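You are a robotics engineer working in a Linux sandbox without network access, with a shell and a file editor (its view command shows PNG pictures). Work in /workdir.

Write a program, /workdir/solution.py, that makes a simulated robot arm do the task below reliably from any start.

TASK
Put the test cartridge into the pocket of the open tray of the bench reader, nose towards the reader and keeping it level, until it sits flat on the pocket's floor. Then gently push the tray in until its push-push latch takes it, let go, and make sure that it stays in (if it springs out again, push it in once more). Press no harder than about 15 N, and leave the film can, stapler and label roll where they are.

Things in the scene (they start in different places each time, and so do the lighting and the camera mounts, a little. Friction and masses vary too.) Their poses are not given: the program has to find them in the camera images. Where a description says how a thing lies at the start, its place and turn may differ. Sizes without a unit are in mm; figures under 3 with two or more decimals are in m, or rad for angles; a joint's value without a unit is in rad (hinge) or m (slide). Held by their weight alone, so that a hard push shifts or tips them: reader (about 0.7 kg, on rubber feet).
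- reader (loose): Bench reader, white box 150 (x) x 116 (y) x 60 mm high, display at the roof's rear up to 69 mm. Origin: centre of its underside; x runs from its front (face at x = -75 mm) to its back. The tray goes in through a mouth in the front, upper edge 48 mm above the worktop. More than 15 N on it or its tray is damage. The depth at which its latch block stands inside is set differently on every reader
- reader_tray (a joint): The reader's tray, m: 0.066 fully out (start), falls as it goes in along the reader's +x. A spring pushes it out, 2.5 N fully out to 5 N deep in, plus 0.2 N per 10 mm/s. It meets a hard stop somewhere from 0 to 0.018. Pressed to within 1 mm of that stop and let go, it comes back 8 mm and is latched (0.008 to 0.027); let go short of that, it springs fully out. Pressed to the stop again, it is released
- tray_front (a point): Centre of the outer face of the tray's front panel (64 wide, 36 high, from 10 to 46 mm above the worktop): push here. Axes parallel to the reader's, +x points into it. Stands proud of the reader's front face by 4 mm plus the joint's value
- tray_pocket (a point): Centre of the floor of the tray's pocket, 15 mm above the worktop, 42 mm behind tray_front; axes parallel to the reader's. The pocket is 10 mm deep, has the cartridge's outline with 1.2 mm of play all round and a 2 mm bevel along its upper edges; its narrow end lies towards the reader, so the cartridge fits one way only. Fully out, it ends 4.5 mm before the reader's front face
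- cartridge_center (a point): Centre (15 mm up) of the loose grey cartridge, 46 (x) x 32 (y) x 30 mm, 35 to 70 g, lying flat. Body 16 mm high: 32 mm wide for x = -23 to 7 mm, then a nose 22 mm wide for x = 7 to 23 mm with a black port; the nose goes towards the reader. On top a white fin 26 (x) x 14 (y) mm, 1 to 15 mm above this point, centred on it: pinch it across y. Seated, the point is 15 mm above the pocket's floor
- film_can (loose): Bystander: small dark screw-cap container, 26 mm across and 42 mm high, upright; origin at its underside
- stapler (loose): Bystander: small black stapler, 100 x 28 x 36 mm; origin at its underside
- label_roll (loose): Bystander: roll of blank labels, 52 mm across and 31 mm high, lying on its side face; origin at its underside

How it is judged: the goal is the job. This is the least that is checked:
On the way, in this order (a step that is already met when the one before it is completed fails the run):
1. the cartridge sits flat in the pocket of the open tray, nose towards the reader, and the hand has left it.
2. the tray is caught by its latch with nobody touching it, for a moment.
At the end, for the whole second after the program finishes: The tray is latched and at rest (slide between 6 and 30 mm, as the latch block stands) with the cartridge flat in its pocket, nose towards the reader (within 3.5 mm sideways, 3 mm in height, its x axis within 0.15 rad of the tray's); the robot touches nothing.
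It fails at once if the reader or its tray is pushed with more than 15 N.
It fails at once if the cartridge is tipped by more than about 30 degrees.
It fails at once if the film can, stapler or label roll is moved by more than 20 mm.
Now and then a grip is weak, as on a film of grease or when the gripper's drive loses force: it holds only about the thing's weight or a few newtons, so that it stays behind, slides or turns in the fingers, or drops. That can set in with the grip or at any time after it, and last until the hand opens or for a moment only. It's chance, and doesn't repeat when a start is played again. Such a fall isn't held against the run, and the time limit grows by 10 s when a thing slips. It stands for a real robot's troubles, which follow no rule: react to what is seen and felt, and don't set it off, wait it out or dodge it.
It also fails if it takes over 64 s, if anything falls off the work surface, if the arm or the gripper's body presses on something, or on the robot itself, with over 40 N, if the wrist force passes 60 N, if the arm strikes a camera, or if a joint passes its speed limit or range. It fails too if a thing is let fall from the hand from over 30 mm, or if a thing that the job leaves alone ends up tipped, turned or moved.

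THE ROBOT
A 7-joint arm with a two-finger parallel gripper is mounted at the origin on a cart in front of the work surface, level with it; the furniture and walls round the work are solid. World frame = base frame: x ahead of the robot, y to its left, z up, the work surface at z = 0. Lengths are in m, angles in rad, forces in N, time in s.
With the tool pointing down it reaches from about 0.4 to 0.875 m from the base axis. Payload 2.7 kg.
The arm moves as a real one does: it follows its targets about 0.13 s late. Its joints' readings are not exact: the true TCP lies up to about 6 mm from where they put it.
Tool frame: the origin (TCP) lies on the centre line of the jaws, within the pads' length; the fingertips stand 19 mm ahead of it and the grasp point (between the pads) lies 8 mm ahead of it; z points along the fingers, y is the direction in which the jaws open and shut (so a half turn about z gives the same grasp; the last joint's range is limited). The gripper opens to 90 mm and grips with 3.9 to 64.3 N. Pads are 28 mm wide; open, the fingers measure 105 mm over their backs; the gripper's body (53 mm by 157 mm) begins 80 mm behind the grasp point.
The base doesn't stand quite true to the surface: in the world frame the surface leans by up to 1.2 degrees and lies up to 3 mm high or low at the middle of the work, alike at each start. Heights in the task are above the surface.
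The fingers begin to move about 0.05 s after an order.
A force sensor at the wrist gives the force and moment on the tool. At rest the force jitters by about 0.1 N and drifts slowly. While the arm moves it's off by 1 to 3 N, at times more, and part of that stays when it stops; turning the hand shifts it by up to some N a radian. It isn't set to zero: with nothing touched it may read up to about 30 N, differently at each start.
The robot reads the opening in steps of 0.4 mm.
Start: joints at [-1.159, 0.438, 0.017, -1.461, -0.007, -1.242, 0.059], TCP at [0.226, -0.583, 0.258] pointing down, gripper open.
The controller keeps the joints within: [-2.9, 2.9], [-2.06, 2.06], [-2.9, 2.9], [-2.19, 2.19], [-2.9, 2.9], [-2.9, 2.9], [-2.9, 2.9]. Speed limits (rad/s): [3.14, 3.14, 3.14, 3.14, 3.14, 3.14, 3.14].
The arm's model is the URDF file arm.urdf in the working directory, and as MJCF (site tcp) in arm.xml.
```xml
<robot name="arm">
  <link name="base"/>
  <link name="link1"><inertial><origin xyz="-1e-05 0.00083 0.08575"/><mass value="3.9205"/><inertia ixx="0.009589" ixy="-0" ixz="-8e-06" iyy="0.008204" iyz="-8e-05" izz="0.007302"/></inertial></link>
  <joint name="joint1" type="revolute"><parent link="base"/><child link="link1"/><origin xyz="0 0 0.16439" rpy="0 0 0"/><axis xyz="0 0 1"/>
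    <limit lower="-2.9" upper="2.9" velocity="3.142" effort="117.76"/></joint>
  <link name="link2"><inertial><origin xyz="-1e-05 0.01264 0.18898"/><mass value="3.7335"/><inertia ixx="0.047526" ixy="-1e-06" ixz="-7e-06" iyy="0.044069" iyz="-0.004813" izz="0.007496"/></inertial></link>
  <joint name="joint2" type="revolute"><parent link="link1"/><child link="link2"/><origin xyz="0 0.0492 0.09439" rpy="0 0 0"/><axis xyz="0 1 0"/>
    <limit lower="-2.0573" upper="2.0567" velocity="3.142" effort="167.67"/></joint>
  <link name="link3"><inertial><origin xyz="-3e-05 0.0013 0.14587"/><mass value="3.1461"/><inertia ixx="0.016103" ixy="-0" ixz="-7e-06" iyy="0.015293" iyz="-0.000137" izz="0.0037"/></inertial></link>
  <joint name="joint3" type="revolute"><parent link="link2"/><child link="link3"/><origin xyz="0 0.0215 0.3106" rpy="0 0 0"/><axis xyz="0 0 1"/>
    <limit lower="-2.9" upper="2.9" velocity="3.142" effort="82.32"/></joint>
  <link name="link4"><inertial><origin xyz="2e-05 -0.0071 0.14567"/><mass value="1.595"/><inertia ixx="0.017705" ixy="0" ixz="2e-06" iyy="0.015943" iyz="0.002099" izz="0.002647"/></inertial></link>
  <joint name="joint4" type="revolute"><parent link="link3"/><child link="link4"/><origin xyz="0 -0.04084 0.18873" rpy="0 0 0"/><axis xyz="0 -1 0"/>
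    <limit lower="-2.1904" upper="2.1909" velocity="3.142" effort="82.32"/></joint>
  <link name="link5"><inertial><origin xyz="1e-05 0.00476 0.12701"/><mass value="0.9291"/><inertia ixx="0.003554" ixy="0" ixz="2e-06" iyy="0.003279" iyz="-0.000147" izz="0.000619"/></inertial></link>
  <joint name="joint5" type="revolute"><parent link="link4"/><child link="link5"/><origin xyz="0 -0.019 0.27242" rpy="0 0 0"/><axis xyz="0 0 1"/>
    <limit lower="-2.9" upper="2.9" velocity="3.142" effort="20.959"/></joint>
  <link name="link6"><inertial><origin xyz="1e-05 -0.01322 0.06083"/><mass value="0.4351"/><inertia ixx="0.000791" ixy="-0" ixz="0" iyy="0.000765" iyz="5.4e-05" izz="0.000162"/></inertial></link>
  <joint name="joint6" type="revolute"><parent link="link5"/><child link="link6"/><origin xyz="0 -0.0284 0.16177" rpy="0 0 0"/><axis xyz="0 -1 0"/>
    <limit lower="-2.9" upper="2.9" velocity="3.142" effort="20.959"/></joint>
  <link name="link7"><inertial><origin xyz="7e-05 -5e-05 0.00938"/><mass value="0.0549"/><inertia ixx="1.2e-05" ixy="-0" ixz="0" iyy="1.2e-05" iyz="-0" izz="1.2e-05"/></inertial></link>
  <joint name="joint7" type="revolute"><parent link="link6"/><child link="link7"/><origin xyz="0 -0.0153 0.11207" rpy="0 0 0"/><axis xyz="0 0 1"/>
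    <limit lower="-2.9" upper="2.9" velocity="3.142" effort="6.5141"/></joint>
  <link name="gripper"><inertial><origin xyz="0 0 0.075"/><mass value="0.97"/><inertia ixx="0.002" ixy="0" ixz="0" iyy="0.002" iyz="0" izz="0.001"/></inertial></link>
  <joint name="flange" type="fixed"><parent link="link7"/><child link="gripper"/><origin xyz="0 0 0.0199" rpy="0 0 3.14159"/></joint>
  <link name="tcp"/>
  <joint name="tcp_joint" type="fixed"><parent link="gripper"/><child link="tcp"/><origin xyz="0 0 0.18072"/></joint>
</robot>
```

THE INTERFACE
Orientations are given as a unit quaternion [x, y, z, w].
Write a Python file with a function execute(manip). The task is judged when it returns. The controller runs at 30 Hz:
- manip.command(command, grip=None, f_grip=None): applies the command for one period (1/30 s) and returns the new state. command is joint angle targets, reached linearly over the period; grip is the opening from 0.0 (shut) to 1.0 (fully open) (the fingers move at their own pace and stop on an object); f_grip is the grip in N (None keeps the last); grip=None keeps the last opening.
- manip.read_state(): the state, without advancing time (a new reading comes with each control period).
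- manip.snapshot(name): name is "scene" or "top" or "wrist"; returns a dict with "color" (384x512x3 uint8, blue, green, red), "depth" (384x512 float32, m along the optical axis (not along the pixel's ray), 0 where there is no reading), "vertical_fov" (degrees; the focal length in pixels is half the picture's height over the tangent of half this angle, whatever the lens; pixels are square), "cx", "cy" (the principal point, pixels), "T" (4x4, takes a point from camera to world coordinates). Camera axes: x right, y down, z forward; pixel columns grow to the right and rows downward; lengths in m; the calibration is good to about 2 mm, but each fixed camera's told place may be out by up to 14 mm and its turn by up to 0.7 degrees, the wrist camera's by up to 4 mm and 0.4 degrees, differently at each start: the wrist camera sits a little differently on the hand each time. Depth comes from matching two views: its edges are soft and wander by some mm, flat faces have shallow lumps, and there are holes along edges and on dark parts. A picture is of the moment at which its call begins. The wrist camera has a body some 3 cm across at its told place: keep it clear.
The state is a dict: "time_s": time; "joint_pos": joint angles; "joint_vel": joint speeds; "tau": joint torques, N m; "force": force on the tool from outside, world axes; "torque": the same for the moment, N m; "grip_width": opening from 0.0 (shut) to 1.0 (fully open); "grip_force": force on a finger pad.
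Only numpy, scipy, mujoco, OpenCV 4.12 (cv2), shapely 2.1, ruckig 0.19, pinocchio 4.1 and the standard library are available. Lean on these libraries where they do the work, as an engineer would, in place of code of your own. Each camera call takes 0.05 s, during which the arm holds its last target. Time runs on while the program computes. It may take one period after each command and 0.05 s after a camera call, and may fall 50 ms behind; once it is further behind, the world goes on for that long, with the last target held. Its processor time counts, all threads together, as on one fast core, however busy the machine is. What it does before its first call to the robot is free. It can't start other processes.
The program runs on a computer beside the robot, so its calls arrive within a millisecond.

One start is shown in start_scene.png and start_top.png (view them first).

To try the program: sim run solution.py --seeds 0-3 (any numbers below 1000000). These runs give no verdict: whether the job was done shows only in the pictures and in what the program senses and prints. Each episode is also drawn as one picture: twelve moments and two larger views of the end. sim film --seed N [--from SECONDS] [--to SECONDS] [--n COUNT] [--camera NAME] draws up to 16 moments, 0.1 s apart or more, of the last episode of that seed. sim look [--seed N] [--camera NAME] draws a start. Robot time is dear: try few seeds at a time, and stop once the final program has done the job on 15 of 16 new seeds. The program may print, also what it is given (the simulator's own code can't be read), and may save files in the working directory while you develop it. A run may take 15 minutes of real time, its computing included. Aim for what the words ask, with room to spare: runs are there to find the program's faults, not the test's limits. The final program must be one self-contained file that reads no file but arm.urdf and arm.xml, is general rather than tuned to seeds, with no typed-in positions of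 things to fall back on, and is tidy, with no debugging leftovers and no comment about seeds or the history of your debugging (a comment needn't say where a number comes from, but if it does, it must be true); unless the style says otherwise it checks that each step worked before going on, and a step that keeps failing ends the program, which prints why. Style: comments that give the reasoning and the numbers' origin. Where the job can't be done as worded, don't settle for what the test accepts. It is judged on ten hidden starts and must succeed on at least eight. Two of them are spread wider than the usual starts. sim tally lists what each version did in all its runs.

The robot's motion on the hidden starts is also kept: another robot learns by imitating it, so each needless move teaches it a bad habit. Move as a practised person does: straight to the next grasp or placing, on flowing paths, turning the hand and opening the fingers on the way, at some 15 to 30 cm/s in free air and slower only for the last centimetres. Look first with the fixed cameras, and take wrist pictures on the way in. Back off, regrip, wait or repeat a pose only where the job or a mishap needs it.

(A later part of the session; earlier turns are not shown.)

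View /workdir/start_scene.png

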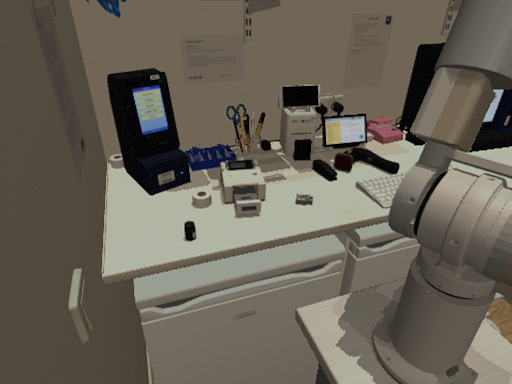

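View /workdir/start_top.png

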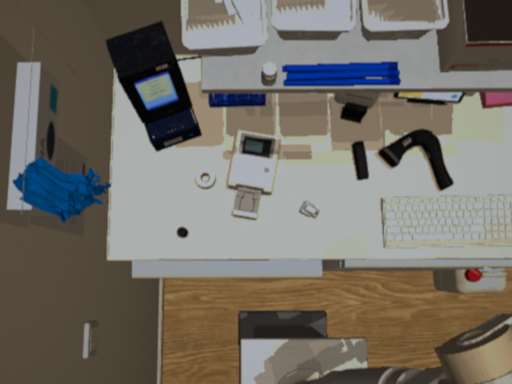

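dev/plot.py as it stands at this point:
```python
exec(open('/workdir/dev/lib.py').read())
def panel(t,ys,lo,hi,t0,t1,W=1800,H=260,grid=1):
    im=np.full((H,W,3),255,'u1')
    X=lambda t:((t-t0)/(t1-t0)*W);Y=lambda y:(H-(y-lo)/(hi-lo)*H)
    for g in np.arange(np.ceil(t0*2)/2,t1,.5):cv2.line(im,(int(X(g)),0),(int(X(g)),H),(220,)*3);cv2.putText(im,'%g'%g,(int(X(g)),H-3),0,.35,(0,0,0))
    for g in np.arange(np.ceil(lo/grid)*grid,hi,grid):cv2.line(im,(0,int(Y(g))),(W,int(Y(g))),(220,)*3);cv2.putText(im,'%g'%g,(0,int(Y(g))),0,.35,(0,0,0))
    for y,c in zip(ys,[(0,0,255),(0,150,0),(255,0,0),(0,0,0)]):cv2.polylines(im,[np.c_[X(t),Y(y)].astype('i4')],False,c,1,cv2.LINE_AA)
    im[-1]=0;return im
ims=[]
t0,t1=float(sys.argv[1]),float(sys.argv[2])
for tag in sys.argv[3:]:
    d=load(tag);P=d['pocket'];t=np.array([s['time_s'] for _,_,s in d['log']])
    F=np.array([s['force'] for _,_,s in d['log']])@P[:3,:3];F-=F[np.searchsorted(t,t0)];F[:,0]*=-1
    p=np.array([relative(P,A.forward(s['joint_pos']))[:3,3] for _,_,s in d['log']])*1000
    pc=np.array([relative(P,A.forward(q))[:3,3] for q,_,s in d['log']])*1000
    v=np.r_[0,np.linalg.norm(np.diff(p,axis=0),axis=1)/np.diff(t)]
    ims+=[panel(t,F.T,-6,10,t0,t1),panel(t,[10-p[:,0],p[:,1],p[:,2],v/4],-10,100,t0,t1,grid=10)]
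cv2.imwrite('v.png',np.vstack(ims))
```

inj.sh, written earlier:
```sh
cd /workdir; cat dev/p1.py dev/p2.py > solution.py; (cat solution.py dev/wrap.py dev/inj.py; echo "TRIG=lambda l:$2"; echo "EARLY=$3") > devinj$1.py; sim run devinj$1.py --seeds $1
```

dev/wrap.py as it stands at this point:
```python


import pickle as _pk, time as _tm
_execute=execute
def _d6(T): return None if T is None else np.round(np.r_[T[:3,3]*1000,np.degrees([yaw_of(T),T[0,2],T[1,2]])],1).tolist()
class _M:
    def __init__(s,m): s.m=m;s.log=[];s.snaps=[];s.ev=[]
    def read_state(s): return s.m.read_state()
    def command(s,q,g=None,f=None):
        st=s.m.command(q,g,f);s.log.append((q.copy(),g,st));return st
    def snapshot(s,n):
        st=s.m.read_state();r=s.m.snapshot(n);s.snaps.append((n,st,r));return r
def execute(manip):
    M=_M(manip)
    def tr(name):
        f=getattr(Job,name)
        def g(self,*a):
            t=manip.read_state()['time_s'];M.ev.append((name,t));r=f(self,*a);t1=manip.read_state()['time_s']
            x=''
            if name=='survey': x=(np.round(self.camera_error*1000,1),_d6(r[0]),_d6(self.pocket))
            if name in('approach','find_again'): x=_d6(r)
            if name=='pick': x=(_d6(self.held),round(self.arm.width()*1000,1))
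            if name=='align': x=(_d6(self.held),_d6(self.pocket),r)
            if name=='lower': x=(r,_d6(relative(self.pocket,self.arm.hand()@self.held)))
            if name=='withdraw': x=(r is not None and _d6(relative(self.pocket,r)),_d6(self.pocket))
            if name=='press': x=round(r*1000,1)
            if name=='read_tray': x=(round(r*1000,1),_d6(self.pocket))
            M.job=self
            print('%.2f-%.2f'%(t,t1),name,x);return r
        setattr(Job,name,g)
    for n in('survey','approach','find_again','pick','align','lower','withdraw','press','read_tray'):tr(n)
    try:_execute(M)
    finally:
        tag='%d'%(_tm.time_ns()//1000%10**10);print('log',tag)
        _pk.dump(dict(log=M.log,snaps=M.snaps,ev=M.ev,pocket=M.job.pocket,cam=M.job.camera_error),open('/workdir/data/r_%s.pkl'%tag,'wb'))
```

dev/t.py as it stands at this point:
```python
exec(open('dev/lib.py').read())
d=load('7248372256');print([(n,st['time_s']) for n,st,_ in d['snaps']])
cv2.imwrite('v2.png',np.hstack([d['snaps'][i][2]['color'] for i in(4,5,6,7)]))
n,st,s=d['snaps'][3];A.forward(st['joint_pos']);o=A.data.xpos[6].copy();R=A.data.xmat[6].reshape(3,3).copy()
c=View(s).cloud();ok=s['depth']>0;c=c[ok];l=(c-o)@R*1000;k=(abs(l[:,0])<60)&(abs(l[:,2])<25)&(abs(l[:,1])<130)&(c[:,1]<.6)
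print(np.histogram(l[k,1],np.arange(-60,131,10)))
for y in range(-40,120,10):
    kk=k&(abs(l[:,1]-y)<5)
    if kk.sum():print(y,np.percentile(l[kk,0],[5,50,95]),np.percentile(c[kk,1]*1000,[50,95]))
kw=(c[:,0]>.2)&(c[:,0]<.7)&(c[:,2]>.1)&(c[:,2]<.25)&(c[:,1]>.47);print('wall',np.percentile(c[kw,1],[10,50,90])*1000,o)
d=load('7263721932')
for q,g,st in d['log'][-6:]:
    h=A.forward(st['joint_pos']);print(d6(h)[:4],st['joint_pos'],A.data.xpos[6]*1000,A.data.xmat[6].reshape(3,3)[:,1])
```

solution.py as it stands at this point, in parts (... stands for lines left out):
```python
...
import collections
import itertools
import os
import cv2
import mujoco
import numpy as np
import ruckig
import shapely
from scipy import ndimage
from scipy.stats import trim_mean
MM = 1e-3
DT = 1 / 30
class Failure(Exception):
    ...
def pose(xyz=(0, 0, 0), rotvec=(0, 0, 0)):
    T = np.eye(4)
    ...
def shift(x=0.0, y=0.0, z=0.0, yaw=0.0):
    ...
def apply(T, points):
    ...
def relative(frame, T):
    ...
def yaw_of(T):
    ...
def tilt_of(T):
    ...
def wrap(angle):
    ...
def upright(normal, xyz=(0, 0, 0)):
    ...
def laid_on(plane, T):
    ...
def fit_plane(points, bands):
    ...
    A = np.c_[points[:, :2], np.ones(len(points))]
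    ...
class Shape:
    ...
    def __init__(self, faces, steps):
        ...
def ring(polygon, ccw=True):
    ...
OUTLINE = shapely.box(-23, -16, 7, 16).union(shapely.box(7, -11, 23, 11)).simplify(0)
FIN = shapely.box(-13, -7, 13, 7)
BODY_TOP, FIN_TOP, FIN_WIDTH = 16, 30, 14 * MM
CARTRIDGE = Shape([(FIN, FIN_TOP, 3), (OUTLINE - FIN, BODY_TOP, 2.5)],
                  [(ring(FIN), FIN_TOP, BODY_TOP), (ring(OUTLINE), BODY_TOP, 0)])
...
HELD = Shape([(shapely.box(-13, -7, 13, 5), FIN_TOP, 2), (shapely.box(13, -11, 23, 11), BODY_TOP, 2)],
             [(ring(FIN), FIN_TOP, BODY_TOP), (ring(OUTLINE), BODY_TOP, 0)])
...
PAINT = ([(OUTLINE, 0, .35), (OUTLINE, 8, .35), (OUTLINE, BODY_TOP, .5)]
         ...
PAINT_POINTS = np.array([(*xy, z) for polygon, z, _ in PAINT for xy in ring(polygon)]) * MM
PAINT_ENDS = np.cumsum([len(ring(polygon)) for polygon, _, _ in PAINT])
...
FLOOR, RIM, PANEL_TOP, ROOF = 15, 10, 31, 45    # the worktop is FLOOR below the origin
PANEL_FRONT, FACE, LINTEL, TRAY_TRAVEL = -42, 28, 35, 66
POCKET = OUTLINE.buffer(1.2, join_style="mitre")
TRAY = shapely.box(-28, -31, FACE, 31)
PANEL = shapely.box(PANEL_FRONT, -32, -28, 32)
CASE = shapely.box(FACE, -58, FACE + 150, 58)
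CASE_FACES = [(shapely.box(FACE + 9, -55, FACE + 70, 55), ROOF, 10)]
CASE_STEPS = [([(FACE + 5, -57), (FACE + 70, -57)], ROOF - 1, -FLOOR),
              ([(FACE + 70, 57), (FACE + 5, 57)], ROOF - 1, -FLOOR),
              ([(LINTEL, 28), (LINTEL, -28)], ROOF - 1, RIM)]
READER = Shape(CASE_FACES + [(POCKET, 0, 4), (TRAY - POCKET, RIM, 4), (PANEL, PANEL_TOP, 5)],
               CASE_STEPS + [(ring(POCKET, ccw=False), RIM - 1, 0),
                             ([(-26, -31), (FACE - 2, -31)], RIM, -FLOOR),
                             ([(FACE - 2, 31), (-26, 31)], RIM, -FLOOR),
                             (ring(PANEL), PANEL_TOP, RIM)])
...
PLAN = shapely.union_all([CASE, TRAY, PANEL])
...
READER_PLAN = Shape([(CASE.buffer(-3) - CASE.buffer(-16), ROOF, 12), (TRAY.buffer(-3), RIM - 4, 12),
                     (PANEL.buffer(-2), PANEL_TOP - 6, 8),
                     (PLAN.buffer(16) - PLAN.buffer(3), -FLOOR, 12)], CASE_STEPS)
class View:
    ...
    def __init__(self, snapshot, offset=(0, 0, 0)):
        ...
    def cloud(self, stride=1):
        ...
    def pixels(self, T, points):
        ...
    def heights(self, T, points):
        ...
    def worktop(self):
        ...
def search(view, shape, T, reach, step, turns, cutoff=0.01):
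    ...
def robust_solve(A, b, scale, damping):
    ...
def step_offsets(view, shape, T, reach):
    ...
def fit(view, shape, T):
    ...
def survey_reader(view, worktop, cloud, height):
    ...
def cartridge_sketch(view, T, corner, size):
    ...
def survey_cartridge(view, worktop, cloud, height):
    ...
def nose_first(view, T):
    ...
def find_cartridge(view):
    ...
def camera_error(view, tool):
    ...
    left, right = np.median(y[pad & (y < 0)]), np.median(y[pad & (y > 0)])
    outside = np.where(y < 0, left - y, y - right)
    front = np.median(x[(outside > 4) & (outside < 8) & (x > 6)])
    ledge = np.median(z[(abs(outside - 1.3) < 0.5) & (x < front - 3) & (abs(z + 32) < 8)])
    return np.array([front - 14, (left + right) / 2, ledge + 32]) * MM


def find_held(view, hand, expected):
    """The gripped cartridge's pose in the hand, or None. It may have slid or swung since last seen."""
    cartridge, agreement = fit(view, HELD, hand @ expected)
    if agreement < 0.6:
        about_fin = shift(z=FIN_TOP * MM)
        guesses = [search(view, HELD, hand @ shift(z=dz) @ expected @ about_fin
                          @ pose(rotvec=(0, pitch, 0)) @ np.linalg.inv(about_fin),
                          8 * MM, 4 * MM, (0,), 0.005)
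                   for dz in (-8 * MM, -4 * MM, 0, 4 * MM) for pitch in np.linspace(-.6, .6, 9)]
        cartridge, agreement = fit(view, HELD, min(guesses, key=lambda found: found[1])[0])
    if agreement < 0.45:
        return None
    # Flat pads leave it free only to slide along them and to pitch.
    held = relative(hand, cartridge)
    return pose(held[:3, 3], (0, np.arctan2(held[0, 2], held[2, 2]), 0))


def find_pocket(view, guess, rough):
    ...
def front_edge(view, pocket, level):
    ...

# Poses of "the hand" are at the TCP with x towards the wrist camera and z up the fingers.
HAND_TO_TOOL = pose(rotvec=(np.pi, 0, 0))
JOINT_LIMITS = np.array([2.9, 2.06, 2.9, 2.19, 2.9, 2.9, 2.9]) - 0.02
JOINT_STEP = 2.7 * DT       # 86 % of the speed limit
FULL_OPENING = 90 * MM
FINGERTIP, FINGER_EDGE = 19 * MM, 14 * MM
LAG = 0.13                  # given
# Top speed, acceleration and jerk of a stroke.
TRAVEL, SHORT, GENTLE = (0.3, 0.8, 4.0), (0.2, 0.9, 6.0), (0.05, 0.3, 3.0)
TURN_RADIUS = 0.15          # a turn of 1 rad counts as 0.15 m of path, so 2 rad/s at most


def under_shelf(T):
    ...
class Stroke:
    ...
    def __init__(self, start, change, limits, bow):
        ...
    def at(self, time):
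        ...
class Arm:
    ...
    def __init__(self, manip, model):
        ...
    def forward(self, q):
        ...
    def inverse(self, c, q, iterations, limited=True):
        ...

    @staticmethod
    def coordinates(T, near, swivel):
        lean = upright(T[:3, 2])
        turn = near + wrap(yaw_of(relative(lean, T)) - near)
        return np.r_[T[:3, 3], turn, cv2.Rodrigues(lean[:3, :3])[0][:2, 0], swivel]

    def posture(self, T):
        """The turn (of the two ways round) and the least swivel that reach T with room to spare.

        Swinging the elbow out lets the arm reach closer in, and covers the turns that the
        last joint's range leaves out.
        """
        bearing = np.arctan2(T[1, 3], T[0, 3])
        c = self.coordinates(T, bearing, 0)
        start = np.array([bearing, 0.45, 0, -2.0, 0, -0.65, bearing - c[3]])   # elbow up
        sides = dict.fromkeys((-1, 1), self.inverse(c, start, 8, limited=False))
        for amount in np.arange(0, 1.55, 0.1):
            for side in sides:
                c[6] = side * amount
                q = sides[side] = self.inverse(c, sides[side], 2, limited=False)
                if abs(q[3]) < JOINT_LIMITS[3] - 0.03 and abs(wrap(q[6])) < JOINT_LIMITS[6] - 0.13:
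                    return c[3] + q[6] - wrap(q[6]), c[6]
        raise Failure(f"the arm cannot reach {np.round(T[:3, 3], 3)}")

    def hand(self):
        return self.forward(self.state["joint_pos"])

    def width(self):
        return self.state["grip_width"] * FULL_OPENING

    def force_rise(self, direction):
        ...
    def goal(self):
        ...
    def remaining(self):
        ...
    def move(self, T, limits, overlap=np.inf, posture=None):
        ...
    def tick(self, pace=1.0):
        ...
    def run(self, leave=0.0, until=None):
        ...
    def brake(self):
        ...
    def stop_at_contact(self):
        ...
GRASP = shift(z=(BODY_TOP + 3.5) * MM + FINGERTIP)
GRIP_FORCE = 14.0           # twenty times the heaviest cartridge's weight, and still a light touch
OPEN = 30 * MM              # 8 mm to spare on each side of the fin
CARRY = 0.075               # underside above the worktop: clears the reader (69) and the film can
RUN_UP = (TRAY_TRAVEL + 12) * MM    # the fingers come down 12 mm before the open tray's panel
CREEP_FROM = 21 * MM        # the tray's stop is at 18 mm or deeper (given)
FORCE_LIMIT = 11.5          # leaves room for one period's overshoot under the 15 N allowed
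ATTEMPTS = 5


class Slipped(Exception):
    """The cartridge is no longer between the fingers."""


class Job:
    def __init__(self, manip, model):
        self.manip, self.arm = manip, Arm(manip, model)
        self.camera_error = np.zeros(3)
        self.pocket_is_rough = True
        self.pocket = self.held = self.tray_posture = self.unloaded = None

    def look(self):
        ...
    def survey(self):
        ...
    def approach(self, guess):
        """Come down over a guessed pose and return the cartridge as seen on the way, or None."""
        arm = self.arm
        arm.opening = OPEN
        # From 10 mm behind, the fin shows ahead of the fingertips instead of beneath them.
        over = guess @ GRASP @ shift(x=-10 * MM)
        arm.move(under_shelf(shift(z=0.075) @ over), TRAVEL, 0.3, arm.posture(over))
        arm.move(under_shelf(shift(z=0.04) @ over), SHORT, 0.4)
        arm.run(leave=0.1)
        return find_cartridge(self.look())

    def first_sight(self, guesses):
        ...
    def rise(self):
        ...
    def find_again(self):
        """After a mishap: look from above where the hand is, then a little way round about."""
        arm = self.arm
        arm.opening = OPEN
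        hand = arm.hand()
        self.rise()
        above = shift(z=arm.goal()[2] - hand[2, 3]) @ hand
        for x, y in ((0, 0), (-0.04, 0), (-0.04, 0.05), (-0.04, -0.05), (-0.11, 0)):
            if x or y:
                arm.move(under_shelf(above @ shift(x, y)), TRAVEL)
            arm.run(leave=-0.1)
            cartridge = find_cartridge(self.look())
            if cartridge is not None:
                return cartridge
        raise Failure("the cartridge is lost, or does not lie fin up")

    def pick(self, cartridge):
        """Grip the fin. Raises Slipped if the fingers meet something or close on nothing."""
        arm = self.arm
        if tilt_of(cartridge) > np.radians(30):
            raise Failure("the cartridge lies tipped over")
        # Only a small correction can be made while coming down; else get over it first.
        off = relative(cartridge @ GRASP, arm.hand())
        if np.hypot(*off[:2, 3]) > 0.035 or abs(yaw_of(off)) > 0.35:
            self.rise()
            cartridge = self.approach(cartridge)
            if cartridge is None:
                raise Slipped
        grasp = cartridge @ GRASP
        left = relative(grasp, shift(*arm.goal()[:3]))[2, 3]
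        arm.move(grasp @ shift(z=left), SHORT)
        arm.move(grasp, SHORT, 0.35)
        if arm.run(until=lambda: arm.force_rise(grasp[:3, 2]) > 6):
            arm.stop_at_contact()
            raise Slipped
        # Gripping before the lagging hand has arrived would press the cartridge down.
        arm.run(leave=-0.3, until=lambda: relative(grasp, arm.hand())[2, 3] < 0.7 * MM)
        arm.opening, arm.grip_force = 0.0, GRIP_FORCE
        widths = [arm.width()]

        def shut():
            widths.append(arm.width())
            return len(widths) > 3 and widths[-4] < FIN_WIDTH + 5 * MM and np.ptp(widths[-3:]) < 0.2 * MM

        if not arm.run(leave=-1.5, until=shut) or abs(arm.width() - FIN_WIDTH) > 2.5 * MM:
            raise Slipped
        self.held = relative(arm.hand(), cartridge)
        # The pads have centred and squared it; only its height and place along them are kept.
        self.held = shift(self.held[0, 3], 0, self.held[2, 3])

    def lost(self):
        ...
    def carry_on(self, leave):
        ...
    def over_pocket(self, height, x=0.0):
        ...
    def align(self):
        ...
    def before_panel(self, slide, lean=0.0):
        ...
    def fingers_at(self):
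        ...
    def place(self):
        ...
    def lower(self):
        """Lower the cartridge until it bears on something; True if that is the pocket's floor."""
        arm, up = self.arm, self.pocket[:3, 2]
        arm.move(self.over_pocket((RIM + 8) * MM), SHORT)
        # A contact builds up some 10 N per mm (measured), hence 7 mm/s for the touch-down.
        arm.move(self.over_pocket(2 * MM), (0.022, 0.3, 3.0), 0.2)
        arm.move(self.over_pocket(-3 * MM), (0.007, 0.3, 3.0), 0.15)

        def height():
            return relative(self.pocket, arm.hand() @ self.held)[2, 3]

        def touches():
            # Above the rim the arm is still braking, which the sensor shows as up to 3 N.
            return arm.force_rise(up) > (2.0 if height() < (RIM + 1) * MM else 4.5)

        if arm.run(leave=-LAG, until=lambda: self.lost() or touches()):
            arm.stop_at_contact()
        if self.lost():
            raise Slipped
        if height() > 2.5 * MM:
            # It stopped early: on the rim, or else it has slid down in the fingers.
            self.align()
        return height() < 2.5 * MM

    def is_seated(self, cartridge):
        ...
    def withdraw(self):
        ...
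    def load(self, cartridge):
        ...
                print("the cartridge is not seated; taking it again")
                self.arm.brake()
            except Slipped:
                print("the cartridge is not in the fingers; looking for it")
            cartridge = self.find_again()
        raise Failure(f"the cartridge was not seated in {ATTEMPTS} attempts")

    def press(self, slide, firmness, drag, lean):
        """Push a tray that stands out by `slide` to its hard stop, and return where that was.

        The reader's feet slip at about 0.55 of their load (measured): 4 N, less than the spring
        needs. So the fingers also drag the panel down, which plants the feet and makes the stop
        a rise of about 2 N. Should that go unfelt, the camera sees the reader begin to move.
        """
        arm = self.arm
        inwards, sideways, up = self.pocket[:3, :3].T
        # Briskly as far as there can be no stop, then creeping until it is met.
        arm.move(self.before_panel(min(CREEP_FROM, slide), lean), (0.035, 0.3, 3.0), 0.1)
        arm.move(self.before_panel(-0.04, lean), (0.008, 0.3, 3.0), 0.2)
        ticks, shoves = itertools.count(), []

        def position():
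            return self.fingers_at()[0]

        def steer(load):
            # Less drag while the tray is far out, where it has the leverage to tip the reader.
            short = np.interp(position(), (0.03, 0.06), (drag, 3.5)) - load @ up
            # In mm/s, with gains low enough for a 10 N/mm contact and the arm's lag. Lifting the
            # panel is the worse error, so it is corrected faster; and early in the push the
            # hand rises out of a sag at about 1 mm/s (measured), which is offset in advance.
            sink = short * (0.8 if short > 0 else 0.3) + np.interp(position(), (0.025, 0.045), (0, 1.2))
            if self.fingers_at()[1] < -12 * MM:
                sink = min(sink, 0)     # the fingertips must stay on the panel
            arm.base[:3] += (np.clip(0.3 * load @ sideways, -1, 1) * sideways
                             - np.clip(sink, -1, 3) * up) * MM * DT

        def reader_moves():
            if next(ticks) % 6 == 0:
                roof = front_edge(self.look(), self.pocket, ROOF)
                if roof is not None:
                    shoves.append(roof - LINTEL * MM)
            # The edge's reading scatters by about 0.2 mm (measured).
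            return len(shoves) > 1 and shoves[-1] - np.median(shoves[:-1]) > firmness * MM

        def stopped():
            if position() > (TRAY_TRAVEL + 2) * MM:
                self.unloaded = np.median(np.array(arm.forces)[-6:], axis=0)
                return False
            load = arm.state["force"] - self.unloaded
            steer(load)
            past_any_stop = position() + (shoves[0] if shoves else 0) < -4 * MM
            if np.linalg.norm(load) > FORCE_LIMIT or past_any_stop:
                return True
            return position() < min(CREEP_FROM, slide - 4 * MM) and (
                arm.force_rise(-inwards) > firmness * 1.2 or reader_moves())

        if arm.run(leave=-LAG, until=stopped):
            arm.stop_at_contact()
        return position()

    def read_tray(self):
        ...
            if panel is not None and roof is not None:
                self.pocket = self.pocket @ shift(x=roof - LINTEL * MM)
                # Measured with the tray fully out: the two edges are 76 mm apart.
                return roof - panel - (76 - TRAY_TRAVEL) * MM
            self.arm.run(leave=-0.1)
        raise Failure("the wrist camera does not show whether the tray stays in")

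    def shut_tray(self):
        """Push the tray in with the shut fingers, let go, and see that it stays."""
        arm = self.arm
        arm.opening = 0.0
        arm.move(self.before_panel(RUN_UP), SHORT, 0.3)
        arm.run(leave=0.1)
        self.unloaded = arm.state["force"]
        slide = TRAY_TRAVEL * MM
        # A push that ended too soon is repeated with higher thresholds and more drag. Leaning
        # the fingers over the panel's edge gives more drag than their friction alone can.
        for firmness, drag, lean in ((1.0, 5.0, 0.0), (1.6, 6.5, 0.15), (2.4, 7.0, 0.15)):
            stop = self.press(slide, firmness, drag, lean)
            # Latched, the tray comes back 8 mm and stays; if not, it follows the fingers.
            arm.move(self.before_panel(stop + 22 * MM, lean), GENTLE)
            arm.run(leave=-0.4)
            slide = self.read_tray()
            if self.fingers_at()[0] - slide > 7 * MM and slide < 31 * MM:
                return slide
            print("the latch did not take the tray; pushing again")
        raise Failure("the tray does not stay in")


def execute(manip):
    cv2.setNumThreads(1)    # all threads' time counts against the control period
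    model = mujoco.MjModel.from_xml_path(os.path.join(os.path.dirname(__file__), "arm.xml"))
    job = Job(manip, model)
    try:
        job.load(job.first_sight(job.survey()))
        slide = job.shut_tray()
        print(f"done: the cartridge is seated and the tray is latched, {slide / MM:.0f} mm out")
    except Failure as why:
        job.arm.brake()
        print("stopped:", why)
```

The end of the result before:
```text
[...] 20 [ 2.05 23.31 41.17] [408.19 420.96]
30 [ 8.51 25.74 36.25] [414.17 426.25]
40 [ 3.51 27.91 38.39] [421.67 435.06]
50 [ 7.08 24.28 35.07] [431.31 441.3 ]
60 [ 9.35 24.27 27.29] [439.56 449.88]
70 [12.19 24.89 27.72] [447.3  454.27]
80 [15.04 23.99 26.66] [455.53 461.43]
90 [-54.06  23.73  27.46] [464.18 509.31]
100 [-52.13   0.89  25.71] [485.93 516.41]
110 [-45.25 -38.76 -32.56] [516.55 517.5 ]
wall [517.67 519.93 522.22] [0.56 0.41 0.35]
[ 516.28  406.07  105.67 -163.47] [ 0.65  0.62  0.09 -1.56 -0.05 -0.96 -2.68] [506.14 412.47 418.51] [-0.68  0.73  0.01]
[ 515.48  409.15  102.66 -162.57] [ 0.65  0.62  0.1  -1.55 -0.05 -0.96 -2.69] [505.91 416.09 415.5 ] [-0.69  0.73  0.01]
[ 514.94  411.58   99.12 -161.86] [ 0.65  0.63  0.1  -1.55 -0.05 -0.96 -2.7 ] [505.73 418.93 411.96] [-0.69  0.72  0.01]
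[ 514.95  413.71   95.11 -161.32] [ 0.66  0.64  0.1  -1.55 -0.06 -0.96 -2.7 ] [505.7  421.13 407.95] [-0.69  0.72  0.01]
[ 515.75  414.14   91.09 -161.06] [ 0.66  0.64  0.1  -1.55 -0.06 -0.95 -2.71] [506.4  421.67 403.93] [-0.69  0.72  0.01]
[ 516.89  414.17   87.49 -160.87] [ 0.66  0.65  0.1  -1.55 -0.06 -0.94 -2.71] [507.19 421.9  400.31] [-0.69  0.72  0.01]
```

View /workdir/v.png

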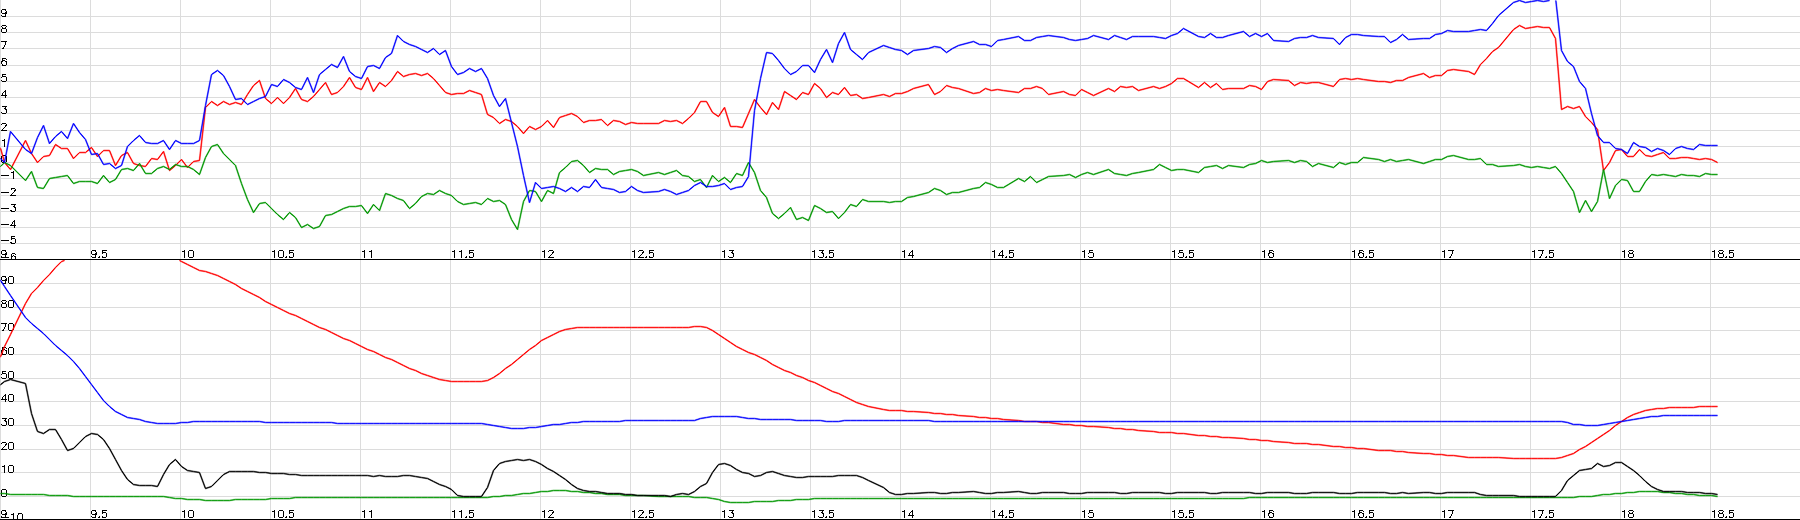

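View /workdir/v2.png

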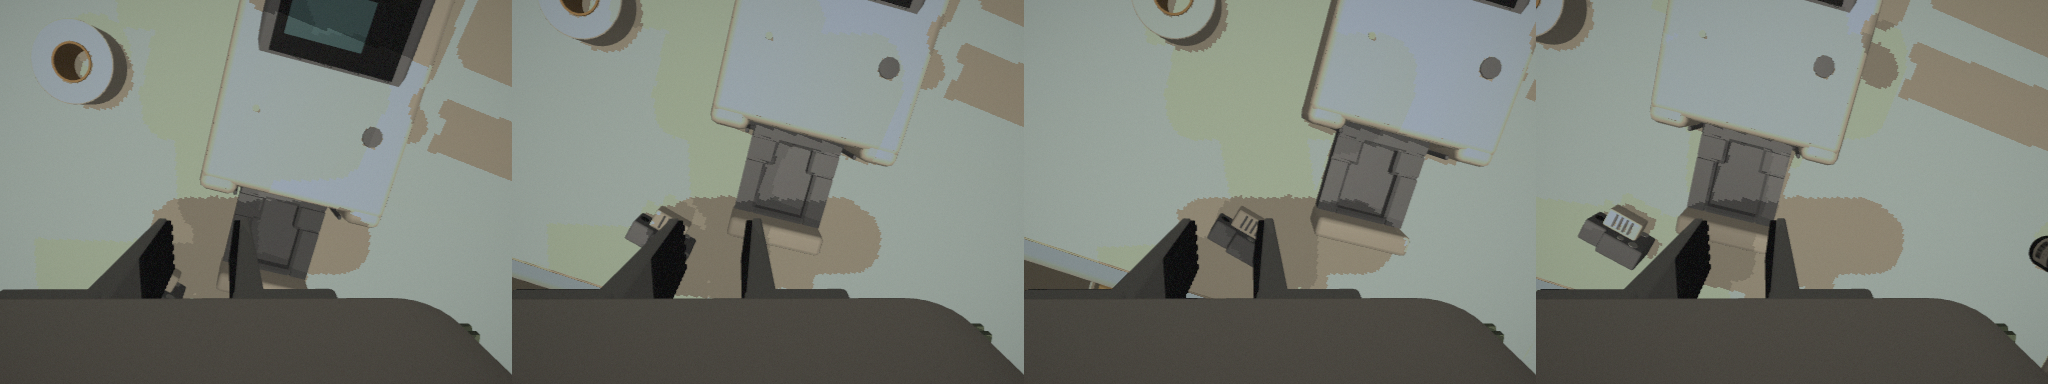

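```bash
cd /workdir; python3 - <<'E'
s=open('dev/p2.py').read()
a=s.index("    def posture(self, T)");b=s.index("    def hand(self)")
s=s[:a]+'''    def has_room(self, q, spare):
        """Whether the elbow, the last joint and the wrist's housing keep a margin, scaled by spare."""
        self.forward(q)
        # Measured: the housing is a cylinder of 27 mm radius that reaches 95 mm along link 7's
        # origin's offset, the axis of joint 6.
        along = self.data.xaxis[5] * -1
        housing = (self.data.body("link7").xpos[1] + 0.095 * max(along[1], 0)
                   + 0.027 * np.sqrt(1 - along[1] ** 2))
        return (abs(q[3]) < JOINT_LIMITS[3] - 0.03 * spare and abs(q[6]) < JOINT_LIMITS[6] - 0.15 * spare
                and housing < WALL - 0.01 - 0.02 * spare)

    def posture(self, T, keep=False):
        """The turn (of the two ways round) and the least swivel that reach T with room to spare.

        Swinging the elbow out lets the arm reach closer in, covers the turns that the last
        joint's range leaves out, and takes the wrist's housing away from the wall. With keep,
        the present posture is preferred as long as it just serves.
        """
        if keep:
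            c = self.coordinates(T, *self.goal()[[3, 6]])
            if self.has_room(self.inverse(c, self.q, 6, limited=False), 0.1):
                return c[3], c[6]
        bearing = np.arctan2(T[1, 3], T[0, 3])
        c = self.coordinates(T, bearing, 0)
        start = np.array([bearing, 0.45, 0, -2.0, 0, -0.65, bearing - c[3]])   # elbow up
        straight = self.inverse(c, start, 8, limited=False)
        for spare in (1.0, 0.3):
            sides = {-1: straight, 1: straight}
            for amount in np.arange(0, 1.55, 0.1):
                for side in sides:
                    c[6] = side * amount
                    q = sides[side] = self.inverse(c, sides[side], 2, limited=False)
                    if self.has_room(np.r_[q[:6], wrap(q[6])], spare):
                        return c[3] + q[6] - wrap(q[6]), c[6]
        raise Failure(f"the arm cannot reach {np.round(T[:3, 3], 3)}")

'''+s[b:]
s=s.replace("""        # Measured: the housing is a cylinder of 27 mm radius that reaches 95 mm along link 7's
        # origin's offset, the axis of joint 6.
        along = self.data.xaxis[5] * -1""","""        # Measured: the housing is a cylinder of 27 mm radius on joint 6's axis, reaching 95 mm
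        # to the left of the tool's.
        along = -self.data.joint("joint6").xaxis""")
s=s.replace("LAG = 0.13 ","WALL = 0.508                # y of the wall at the bench's left end (measured)\nLAG = 0.13 ")
s=s.replace('''class Slipped(Exception):''','''def grasp_of(cartridge):
    """The hand's pose on the fin, leaning off the wall if its body or camera would come within 10 mm."""
    grasp = cartridge @ GRASP
    # Circles (x, y, height, radius) for the body's ends (given) and the camera at its told place.
    parts = np.array([(0, 52, 72, 26.5), (0, -52, 72, 26.5), (66, -22, 161, 20)]) * MM
    fin = apply(cartridge, np.array([0, 0, FIN_TOP * MM]))
    _, y, z = apply(grasp, parts[:, :3]).T
    lean = np.clip(((y + parts[:, 3] - WALL + 0.01) / (z - fin[2])).max(), 0, 0.2)
    return pose(fin, (lean, 0, 0)) @ shift(*-fin) @ grasp


class Slipped(Exception):''')
s=s.replace("over = guess @ GRASP @ shift(x=-10 * MM)","over = grasp_of(guess @ shift(x=-10 * MM))")
s=s.replace("""                arm.move(under_shelf(above @ shift(x, y)), TRAVEL)""","""                spot = under_shelf(above @ shift(x, y))
                spot[1, 3] = min(spot[1, 3], WALL - 0.11)
                arm.move(spot, TRAVEL, posture=arm.posture(spot, keep=True))""")
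s=s.replace("""        off = relative(cartridge @ GRASP, arm.hand())
        if np.hypot(*off[:2, 3]) > 0.035 or abs(yaw_of(off)) > 0.35:""","""        grasp = grasp_of(cartridge)
        turn, _ = arm.posture(grasp, keep=True)
        if np.hypot(*(grasp[:2, 3] - arm.goal()[:2])) > 0.04 or abs(turn - arm.goal()[3]) > 0.35:""")
s=s.replace("""        grasp = cartridge @ GRASP
        left = relative(grasp, shift(*arm.goal()[:3]))[2, 3]
        arm.move(grasp @ shift(z=left), SHORT)""","""            grasp = grasp_of(cartridge)
        left = arm.goal()[2] - grasp[2, 3]
        arm.move(shift(z=left) @ grasp, SHORT, posture=arm.posture(grasp, keep=True))""")
s=s.replace("""        self.held = relative(arm.hand(), cartridge)
        # The pads have centred and squared it; only its height and place along them are kept.
        self.held = shift(self.held[0, 3], 0, self.held[2, 3])
""","""        self.held = as_pinched(relative(arm.hand(), cartridge))
""")
s=s.replace("""    if agreement < 0.45:
        return None
    # Flat pads leave it free only to slide along them and to pitch.
    held = relative(hand, cartridge)
    return pose(held[:3, 3], (0, np.arctan2(held[0, 2], held[2, 2]), 0))
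""","""    held = relative(hand, cartridge)
    return as_pinched(held) if agreement > 0.45 and abs(held[1, 3]) < 2.5 * MM else None
""")
s=s.replace('''def find_held(''','''def as_pinched(held):
    """A pose in the hand as flat pads allow it: free only to slide along them and to pitch."""
    return pose((held[0, 3], 0, held[2, 3]), (0, np.arctan2(held[0, 2], held[2, 2]), 0))


def find_held(''',1)
s=s.replace("def press(self, slide, firmness, drag, lean):","def press(self, firmness, drag, lean):").replace("Push a tray that stands out by `slide` to its hard stop, and return where that was.","Push the open tray to its hard stop.")
s=s.replace("min(CREEP_FROM, slide), lean","CREEP_FROM, lean").replace("position() < min(CREEP_FROM, slide - 4 * MM) and","position() < CREEP_FROM and")
s=s.replace("""            arm.stop_at_contact()
        return position()
""","""            arm.stop_at_contact()
""")
a=s.index("    def shut_tray");b=s.index("def execute")
s=s[:a]+'''    def back_off(self, distance, limits):
        """Let the tray come out, sinking a little so as not to lift it while it bears on the fingers."""
        back = self.pocket[:3, :3] @ (-distance, 0, -3 * MM)
        self.arm.move(shift(*back) @ self.arm.hand(), limits)

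    def shut_tray(self):
        """Push the tray in with the shut fingers, let go, and see that it stays."""
        arm = self.arm
        arm.opening = 0.0
        # A push that ended too soon is repeated with higher thresholds and more drag. Leaning
        # the fingers over the panel's edge gives more drag than their friction alone can.
        for firmness, drag, lean in ((1.0, 5.0, 0.0), (1.5, 6.0, 0.15), (2.2, 6.5, 0.15)):
            arm.move(self.before_panel(RUN_UP, lean), SHORT, 0.3 if lean == 0 else 0.0)
            arm.run(leave=0.1)
            self.press(firmness, drag, lean)
            # Latched, the tray comes back 8 mm and stays; if not, it follows the fingers.
            self.back_off(22 * MM, GENTLE)
            arm.run(leave=-0.4)
            slide = self.read_tray()
            if self.fingers_at()[0] - slide > 7 * MM and slide < 31 * MM:
                return slide
            print("the latch did not take the tray; pushing again")
            self.back_off(RUN_UP - self.fingers_at()[0], SHORT)
        arm.run()
        raise Failure("the tray does not stay in")


'''+s[b:]
s=s.replace("self.pocket = self.held = self.tray_posture = self.unloaded = None","self.pocket = self.held = self.tray_posture = None")
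s=s.replace("ticks, shoves = itertools.count(), []","ticks, shoves, unloaded = itertools.count(), [], np.array(arm.state[\"force\"])")
s=s.replace("self.unloaded = np.median","unloaded[:] = np.median").replace("- self.unloaded","- unloaded")
open('dev/p2.py','w').write(s)
s=open('dev/wrap.py').read()
s=s.replace("x=round(r*1000,1)\n","x=round(self.fingers_at()[0]*1000,1)\n")
open('dev/wrap.py','w').write(s)
E
cat dev/p1.py dev/p2.py > solution.py
cat > dev/t.py <<'E'
exec(open('dev/lib.py').read())
# kinematic sweep: whole first move + posture feasibility
class F:
    def __init__(s): s.q=np.array([-1.159, 0.438, 0.017, -1.461, -0.007, -1.242, 0.059]);s.log=[]
    def read_state(s): return {'joint_pos':s.q,'force':np.zeros(3)}
    def command(s,q,g,f): s.log.append(q);s.q=q;return s.read_state()
rng=np.random.default_rng(0);bad=0;worst=np.zeros(5);tm=0
for k in range(500):
    x,y=rng.uniform(.37,.62),(rng.uniform(-.17,.435) if k%2 else rng.uniform(.38,.435));yaw=rng.uniform(-3.15,3.15)
    if np.hypot(x,y)<.38: continue
    f=F();a=Arm(f,A.model);g=grasp_of(shift(x,y,0,yaw))
    P=shift(rng.uniform(.40,.55),rng.uniform(-.1,.26),.015,rng.uniform(-.4,.4))
    try:
        t=time.process_time();p=a.posture(g);tm=max(tm,time.process_time()-t)
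        a.move(under_shelf(shift(z=.075)@g),TRAVEL,.3,p);a.move(g,SHORT,.4);a.run()
        e1=np.linalg.norm(a.hand()-g)
        fr=P@shift(-.068,0,.032);p2=a.posture(fr);a.move(shift(z=.075)@g,SHORT);a.move(P@shift(z=.098),TRAVEL,.4,p2);a.run();a.move(fr,SHORT);a.run();e2=np.linalg.norm(a.hand()-fr)
    except Failure as e: print(x,y,yaw,d6(P),e);continue
    L=np.array(f.log);sp=abs(np.diff(L,axis=0)).max()*30;hs=[];el=[]
    for q in L[::2]:
        h=a.forward(q);al=-a.data.joint('joint6').xaxis;parts=np.array([(0, 52, 72, 26.5), (0, -52, 72, 26.5), (66, -22, 161, 20)])*MM
        hs.append(max(a.data.xpos[6][1]+.095*max(al[1],0)+.027*np.sqrt(1-al[1]**2),(apply(h,parts[:,:3])[:,1]+parts[:,3]).max()));el.append(a.data.xpos[3][1])
    r=np.array([e1*1000,e2*1000,sp,max(hs)*1000,max(el)*1000]);worst=np.maximum(worst,r)
    if e1>1e-3 or e2>1e-3 or sp>2.69 or max(hs)>.501: print(np.round([x,y,yaw],3),np.round(p,2),np.round(p2,2),r)
print(worst,tm)
E
OMP_NUM_THREADS=1 python3 dev/t.py
```

```text
0.45057168118495794 0.423815155051033 -1.7304308161833095 [454.35  50.28  15.     1.9    0.     0.  ] the arm cannot reach [0.45 0.42 0.04]
0.5982435265017195 0.4252543923202024 -2.0219050682271424 [512.23 -68.79  15.    -3.4    0.     0.  ] the arm cannot reach [0.6  0.42 0.04]
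[ 0.59  0.43 -1.5 ] [-1.5  0.9] [-0.25 -1.4 ] [  0.01   0.01   1.7  501.79 291.98]
[ 0.53  0.41 -1.97] [-1.97  0.2 ] [ 0.04 -0.  ] [  0.     0.     2.38 502.13 168.48]
0.6137863177616716 0.17811123727438224 -2.3201695531413917 [400.71  47.25  15.    -3.01   0.     0.  ] the arm cannot reach [0.33 0.05 0.05]
[0.4  0.06 0.94] [ 0.94 -0.5 ] [-0.16 -0.1 ] [  0.01   0.     2.7  324.47 145.78]
[ 0.42  0.18 -1.45] [-1.45 -0.  ] [-0.32 -0.7 ] [  0.     0.01   2.7  290.18 157.72]
[ 0.42  0.27 -2.01] [-2.01 -0.  ] [ 0.13 -0.8 ] [  0.     0.01   2.7  373.45 186.26]
[  0.01   0.01   2.7  502.13 304.75] 0.04334373500000055
```

```bash
cd /workdir; python3 - <<'E'
s=open('dev/p2.py').read()
s=s.replace("""leaning off the wall if its body or camera would come within 10 mm.""","""leaning off the wall if a part would come within 10 mm of it.""")
s=s.replace("""for the body's ends (given) and the camera at its told place.
    parts = np.array([(0, 52, 72, 26.5), (0, -52, 72, 26.5), (66, -22, 161, 20)]) * MM""","""for the body's ends (given), the camera at its told place,
    # and the wrist's housing when the elbow has turned it partly away.
    parts = np.array([(0, 52, 72, 26.5), (0, -52, 72, 26.5), (66, -22, 161, 20), (0, 0, 313, 88)]) * MM""")
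open('dev/p2.py','w').write(s)
E
cat dev/p1.py dev/p2.py > solution.py; sed -i 's/range(500)/range(900)/' dev/t.py;  OMP_NUM_THREADS=1 python3 dev/t.py
sh dev/inj.sh 11 "np.hypot(l[0],l[1])<0.02" True | tee out.txt;  sh dev/inj.sh 114 "np.hypot(l[0],l[1])<0.012 and l[2]<.062" True | tee -a out.txt; python3 dev/plot.py 12 30 $(grep -o 'log [0-9]*' out.txt | cut -c5-)
```

View /workdir/v.png

```text
0.5982435265017195 0.4252543923202024 -2.0219050682271424 [512.23 -68.79  15.    -3.4    0.     0.  ] the arm cannot reach [0.6  0.42 0.04]
[ 0.53  0.41 -1.97] [-1.97  0.2 ] [ 0.04 -0.  ] [  0.     0.     2.38 502.13 168.48]
0.6137863177616716 0.17811123727438224 -2.3201695531413917 [400.71  47.25  15.    -3.01   0.     0.  ] the arm cannot reach [0.33 0.05 0.05]
[0.4  0.06 0.94] [ 0.94 -0.5 ] [-0.16 -0.1 ] [  0.01   0.     2.7  324.47 145.78]
[ 0.42  0.18 -1.45] [-1.45 -0.  ] [-0.32 -0.7 ] [  0.     0.01   2.7  290.18 157.72]
[ 0.42  0.27 -2.01] [-2.01 -0.  ] [ 0.13 -0.8 ] [  0.     0.01   2.7  373.45 186.26]
0.6080142583711994 0.3870584454742093 1.7527658943340003 [403.73 -25.24  15.    -9.14   0.     0.  ] the arm cannot reach [ 0.34 -0.01  0.05]
[ 0.42  0.37 -1.91] [-1.91 -0.  ] [ 0.38 -0.9 ] [  0.     0.01   2.7  467.01 185.66]
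[ 0.4   0.42 -1.73] [-1.72  0.2 ] [-0.26 -0.2 ] [  0.     0.01   2.69 495.64 162.37]
[ 0.43  0.4  -1.49] [-1.49  0.2 ] [ 0.4 -1.2] [  0.01   0.01   2.7  487.51 233.81]
[ 0.56  0.17 -2.3 ] [-2.3 -0. ] [ 0.03 -0.7 ] [  0.     0.01   2.7  284.38 136.24]
0.587033451286306 0.4240814121122258 -1.895282041860638 [401.53 255.88  15.    22.5    0.     0.  ] the arm cannot reach [0.59 0.42 0.04]
[ 0.48  0.05 -1.92] [-1.92 -0.  ] [ 0.08 -0.8 ] [  0.     0.01   2.7  160.01 154.25]
0.4254897535342823 0.26680880545742136 -2.9346460348262706 [403.39  23.07  15.     2.11   0.     0.  ] the arm cannot reach [0.34 0.02 0.05]
[ 0.59  0.23 -2.23] [-2.23 -0.  ] [ 0.27 -1.  ] [  0.     0.01   2.7  340.44 200.16]
[ 0.48  0.41 -1.6 ] [-1.6  0.2] [-0.12 -0.  ] [  0.01   0.     2.14 501.7  167.04]
0.598416782213905 0.41975215446620173 1.2472250528912192 [400.52 -31.5   15.     8.01   0.     0.  ] the arm cannot reach [ 0.33 -0.04  0.05]
[ 0.5   0.26 -1.74] [-1.74 -0.  ] [ 0.3 -0.8] [  0.     0.01   2.7  370.06 183.73]
0.4937087558533948 -0.010790098307122908 -0.8166226133653494 [402.58  49.09  15.     9.     0.     0.  ] the arm cannot reach [0.34 0.04 0.05]
[  0.01   0.01   2.7  502.13 304.75] 0.04897483499999922
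seed 11: ran (29.16 s, 0.23 s of it while the program computed)
  peaks (forces smoothed over 0.04 s; joint_speed as a share of its limit): {'wrist_N': 9.63, 'joint_speed': 0.54}
  printed:
    0.00-0.28 survey (array([-3. ,  0.5,  1.8]), [505.8, 417.8, -8.6, -160.0, 0.3, -0.7], [409.0, 223.7, 4.6, -13.0, 0.3, -0.7])
    0.28-4.49 approach [516.6, 421.8, 0.6, -156.6, 0.0, -1.4]
    4.49-5.39 pick ([-0.0, 0.0, -38.2, 0.0, -0.2, 0.0], 14.1)
    INJECT [-8. 18. 63.]
    8.07-8.12 align ([-0.0, 0.0, -38.2, 0.0, -0.2, 0.0], [422.9, 224.9, 11.8, -13.5, -0.0, -0.6], True)
    the cartridge is not in the fingers; looking for it
    8.59-9.31 find_again [431.2, 231.0, 19.6, -148.8, -12.2, -14.5]
    9.31-11.19 approach [430.6, 231.6, 19.9, -150.1, -11.7, -15.7]
    9.31-12.46 pick ([0.2, 0.0, -38.7, 0.0, -0.0, 0.0], 14.1)
    14.66-14.71 align ([0.2, 0.0, -38.7, 0.0, -0.0, 0.0], [422.8, 223.9, 11.7, -13.5, 0.0, -0.6], True)
    15.28-15.32 align ([0.2, 0.0, -38.7, 0.0, -0.0, 0.0], [422.9, 224.0, 11.7, -13.3, 0.0, -0.6], True)
    15.32-16.52 lower (np.True_, [0.2, -0.1, 0.2, -0.0, -0.0, 0.0])
    16.66-17.38 withdraw ([0.5, -0.8, 0.1, 0.4, 0.3, -0.3], [422.7, 224.2, 11.7, -13.8, 0.0, -0.6])
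    17.81-19.74 press 20.6
    20.88-20.93 read_tray (np.float64(54.8), [435.1, 221.2, 11.7, -13.8, 0.0, -0.6])
    the latch did not take the tray; pushing again
    21.82-26.62 press 3.7
    27.76-27.81 read_tray (np.float64(19.6), [442.6, 219.3, 11.7, -13.8, 0.0, -0.6])
    done: the cartridge is seated and the tray is latched, 20 mm out
    log 7721841330
seed 11 drawn, picture: /workdir/pics/film_30_11.png
1 run
seed 114: ran (22.0 s, 0.25 s of it while the program computed)
  peaks (forces smoothed over 0.04 s; joint_speed as a share of its limit): {'wrist_N': 10.1, 'joint_speed': 0.49}
  printed:
    0.00-0.35 survey (array([-1.2, -0.9,  3.2]), [554.2, 380.1, 4.5, 120.0, 0.1, -0.4], [479.4, 69.0, 17.5, 4.4, 0.1, -0.4])
    0.35-4.47 approach [568.5, 399.5, -0.5, 123.0, 0.1, -1.0]
    4.47-5.70 pick ([-0.0, 0.0, -38.5, 0.0, -0.0, 0.0], 14.1)
    7.55-7.60 align ([-0.0, 0.0, -38.5, 0.0, -0.0, 0.0], [487.0, 85.4, 9.3, 6.1, -0.3, -1.0], True)
    INJECT [ 2.  5. 62.]
    8.13-8.18 align ([-0.0, 0.0, -38.5, 0.0, -0.0, 0.0], [487.4, 85.2, 9.3, 5.6, -0.2, -1.0], True)
    the cartridge is not in the fingers; looking for it
    8.22-9.03 find_again [486.9, 86.3, 9.5, 5.5, -0.2, -1.0]
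    9.03-9.58 withdraw ([-0.4, 1.3, 0.2, 0.6, -0.1, -0.1], [487.3, 85.2, 9.5, 5.6, -0.2, -1.0])
    10.02-11.92 press 20.7
    13.05-13.10 read_tray (np.float64(57.9), [502.7, 86.7, 9.6, 5.6, -0.2, -1.0])
    the latch did not take the tray; pushing again
    14.00-19.52 press -0.9
    20.65-20.70 read_tray (np.float64(17.0), [513.3, 87.7, 9.6, 5.6, -0.2, -1.0])
    done: the cartridge is seated and the tray is latched, 17 mm out
    log 7774281512
seed 114 drawn, picture: /workdir/pics/film_31_114.png
1 run
```

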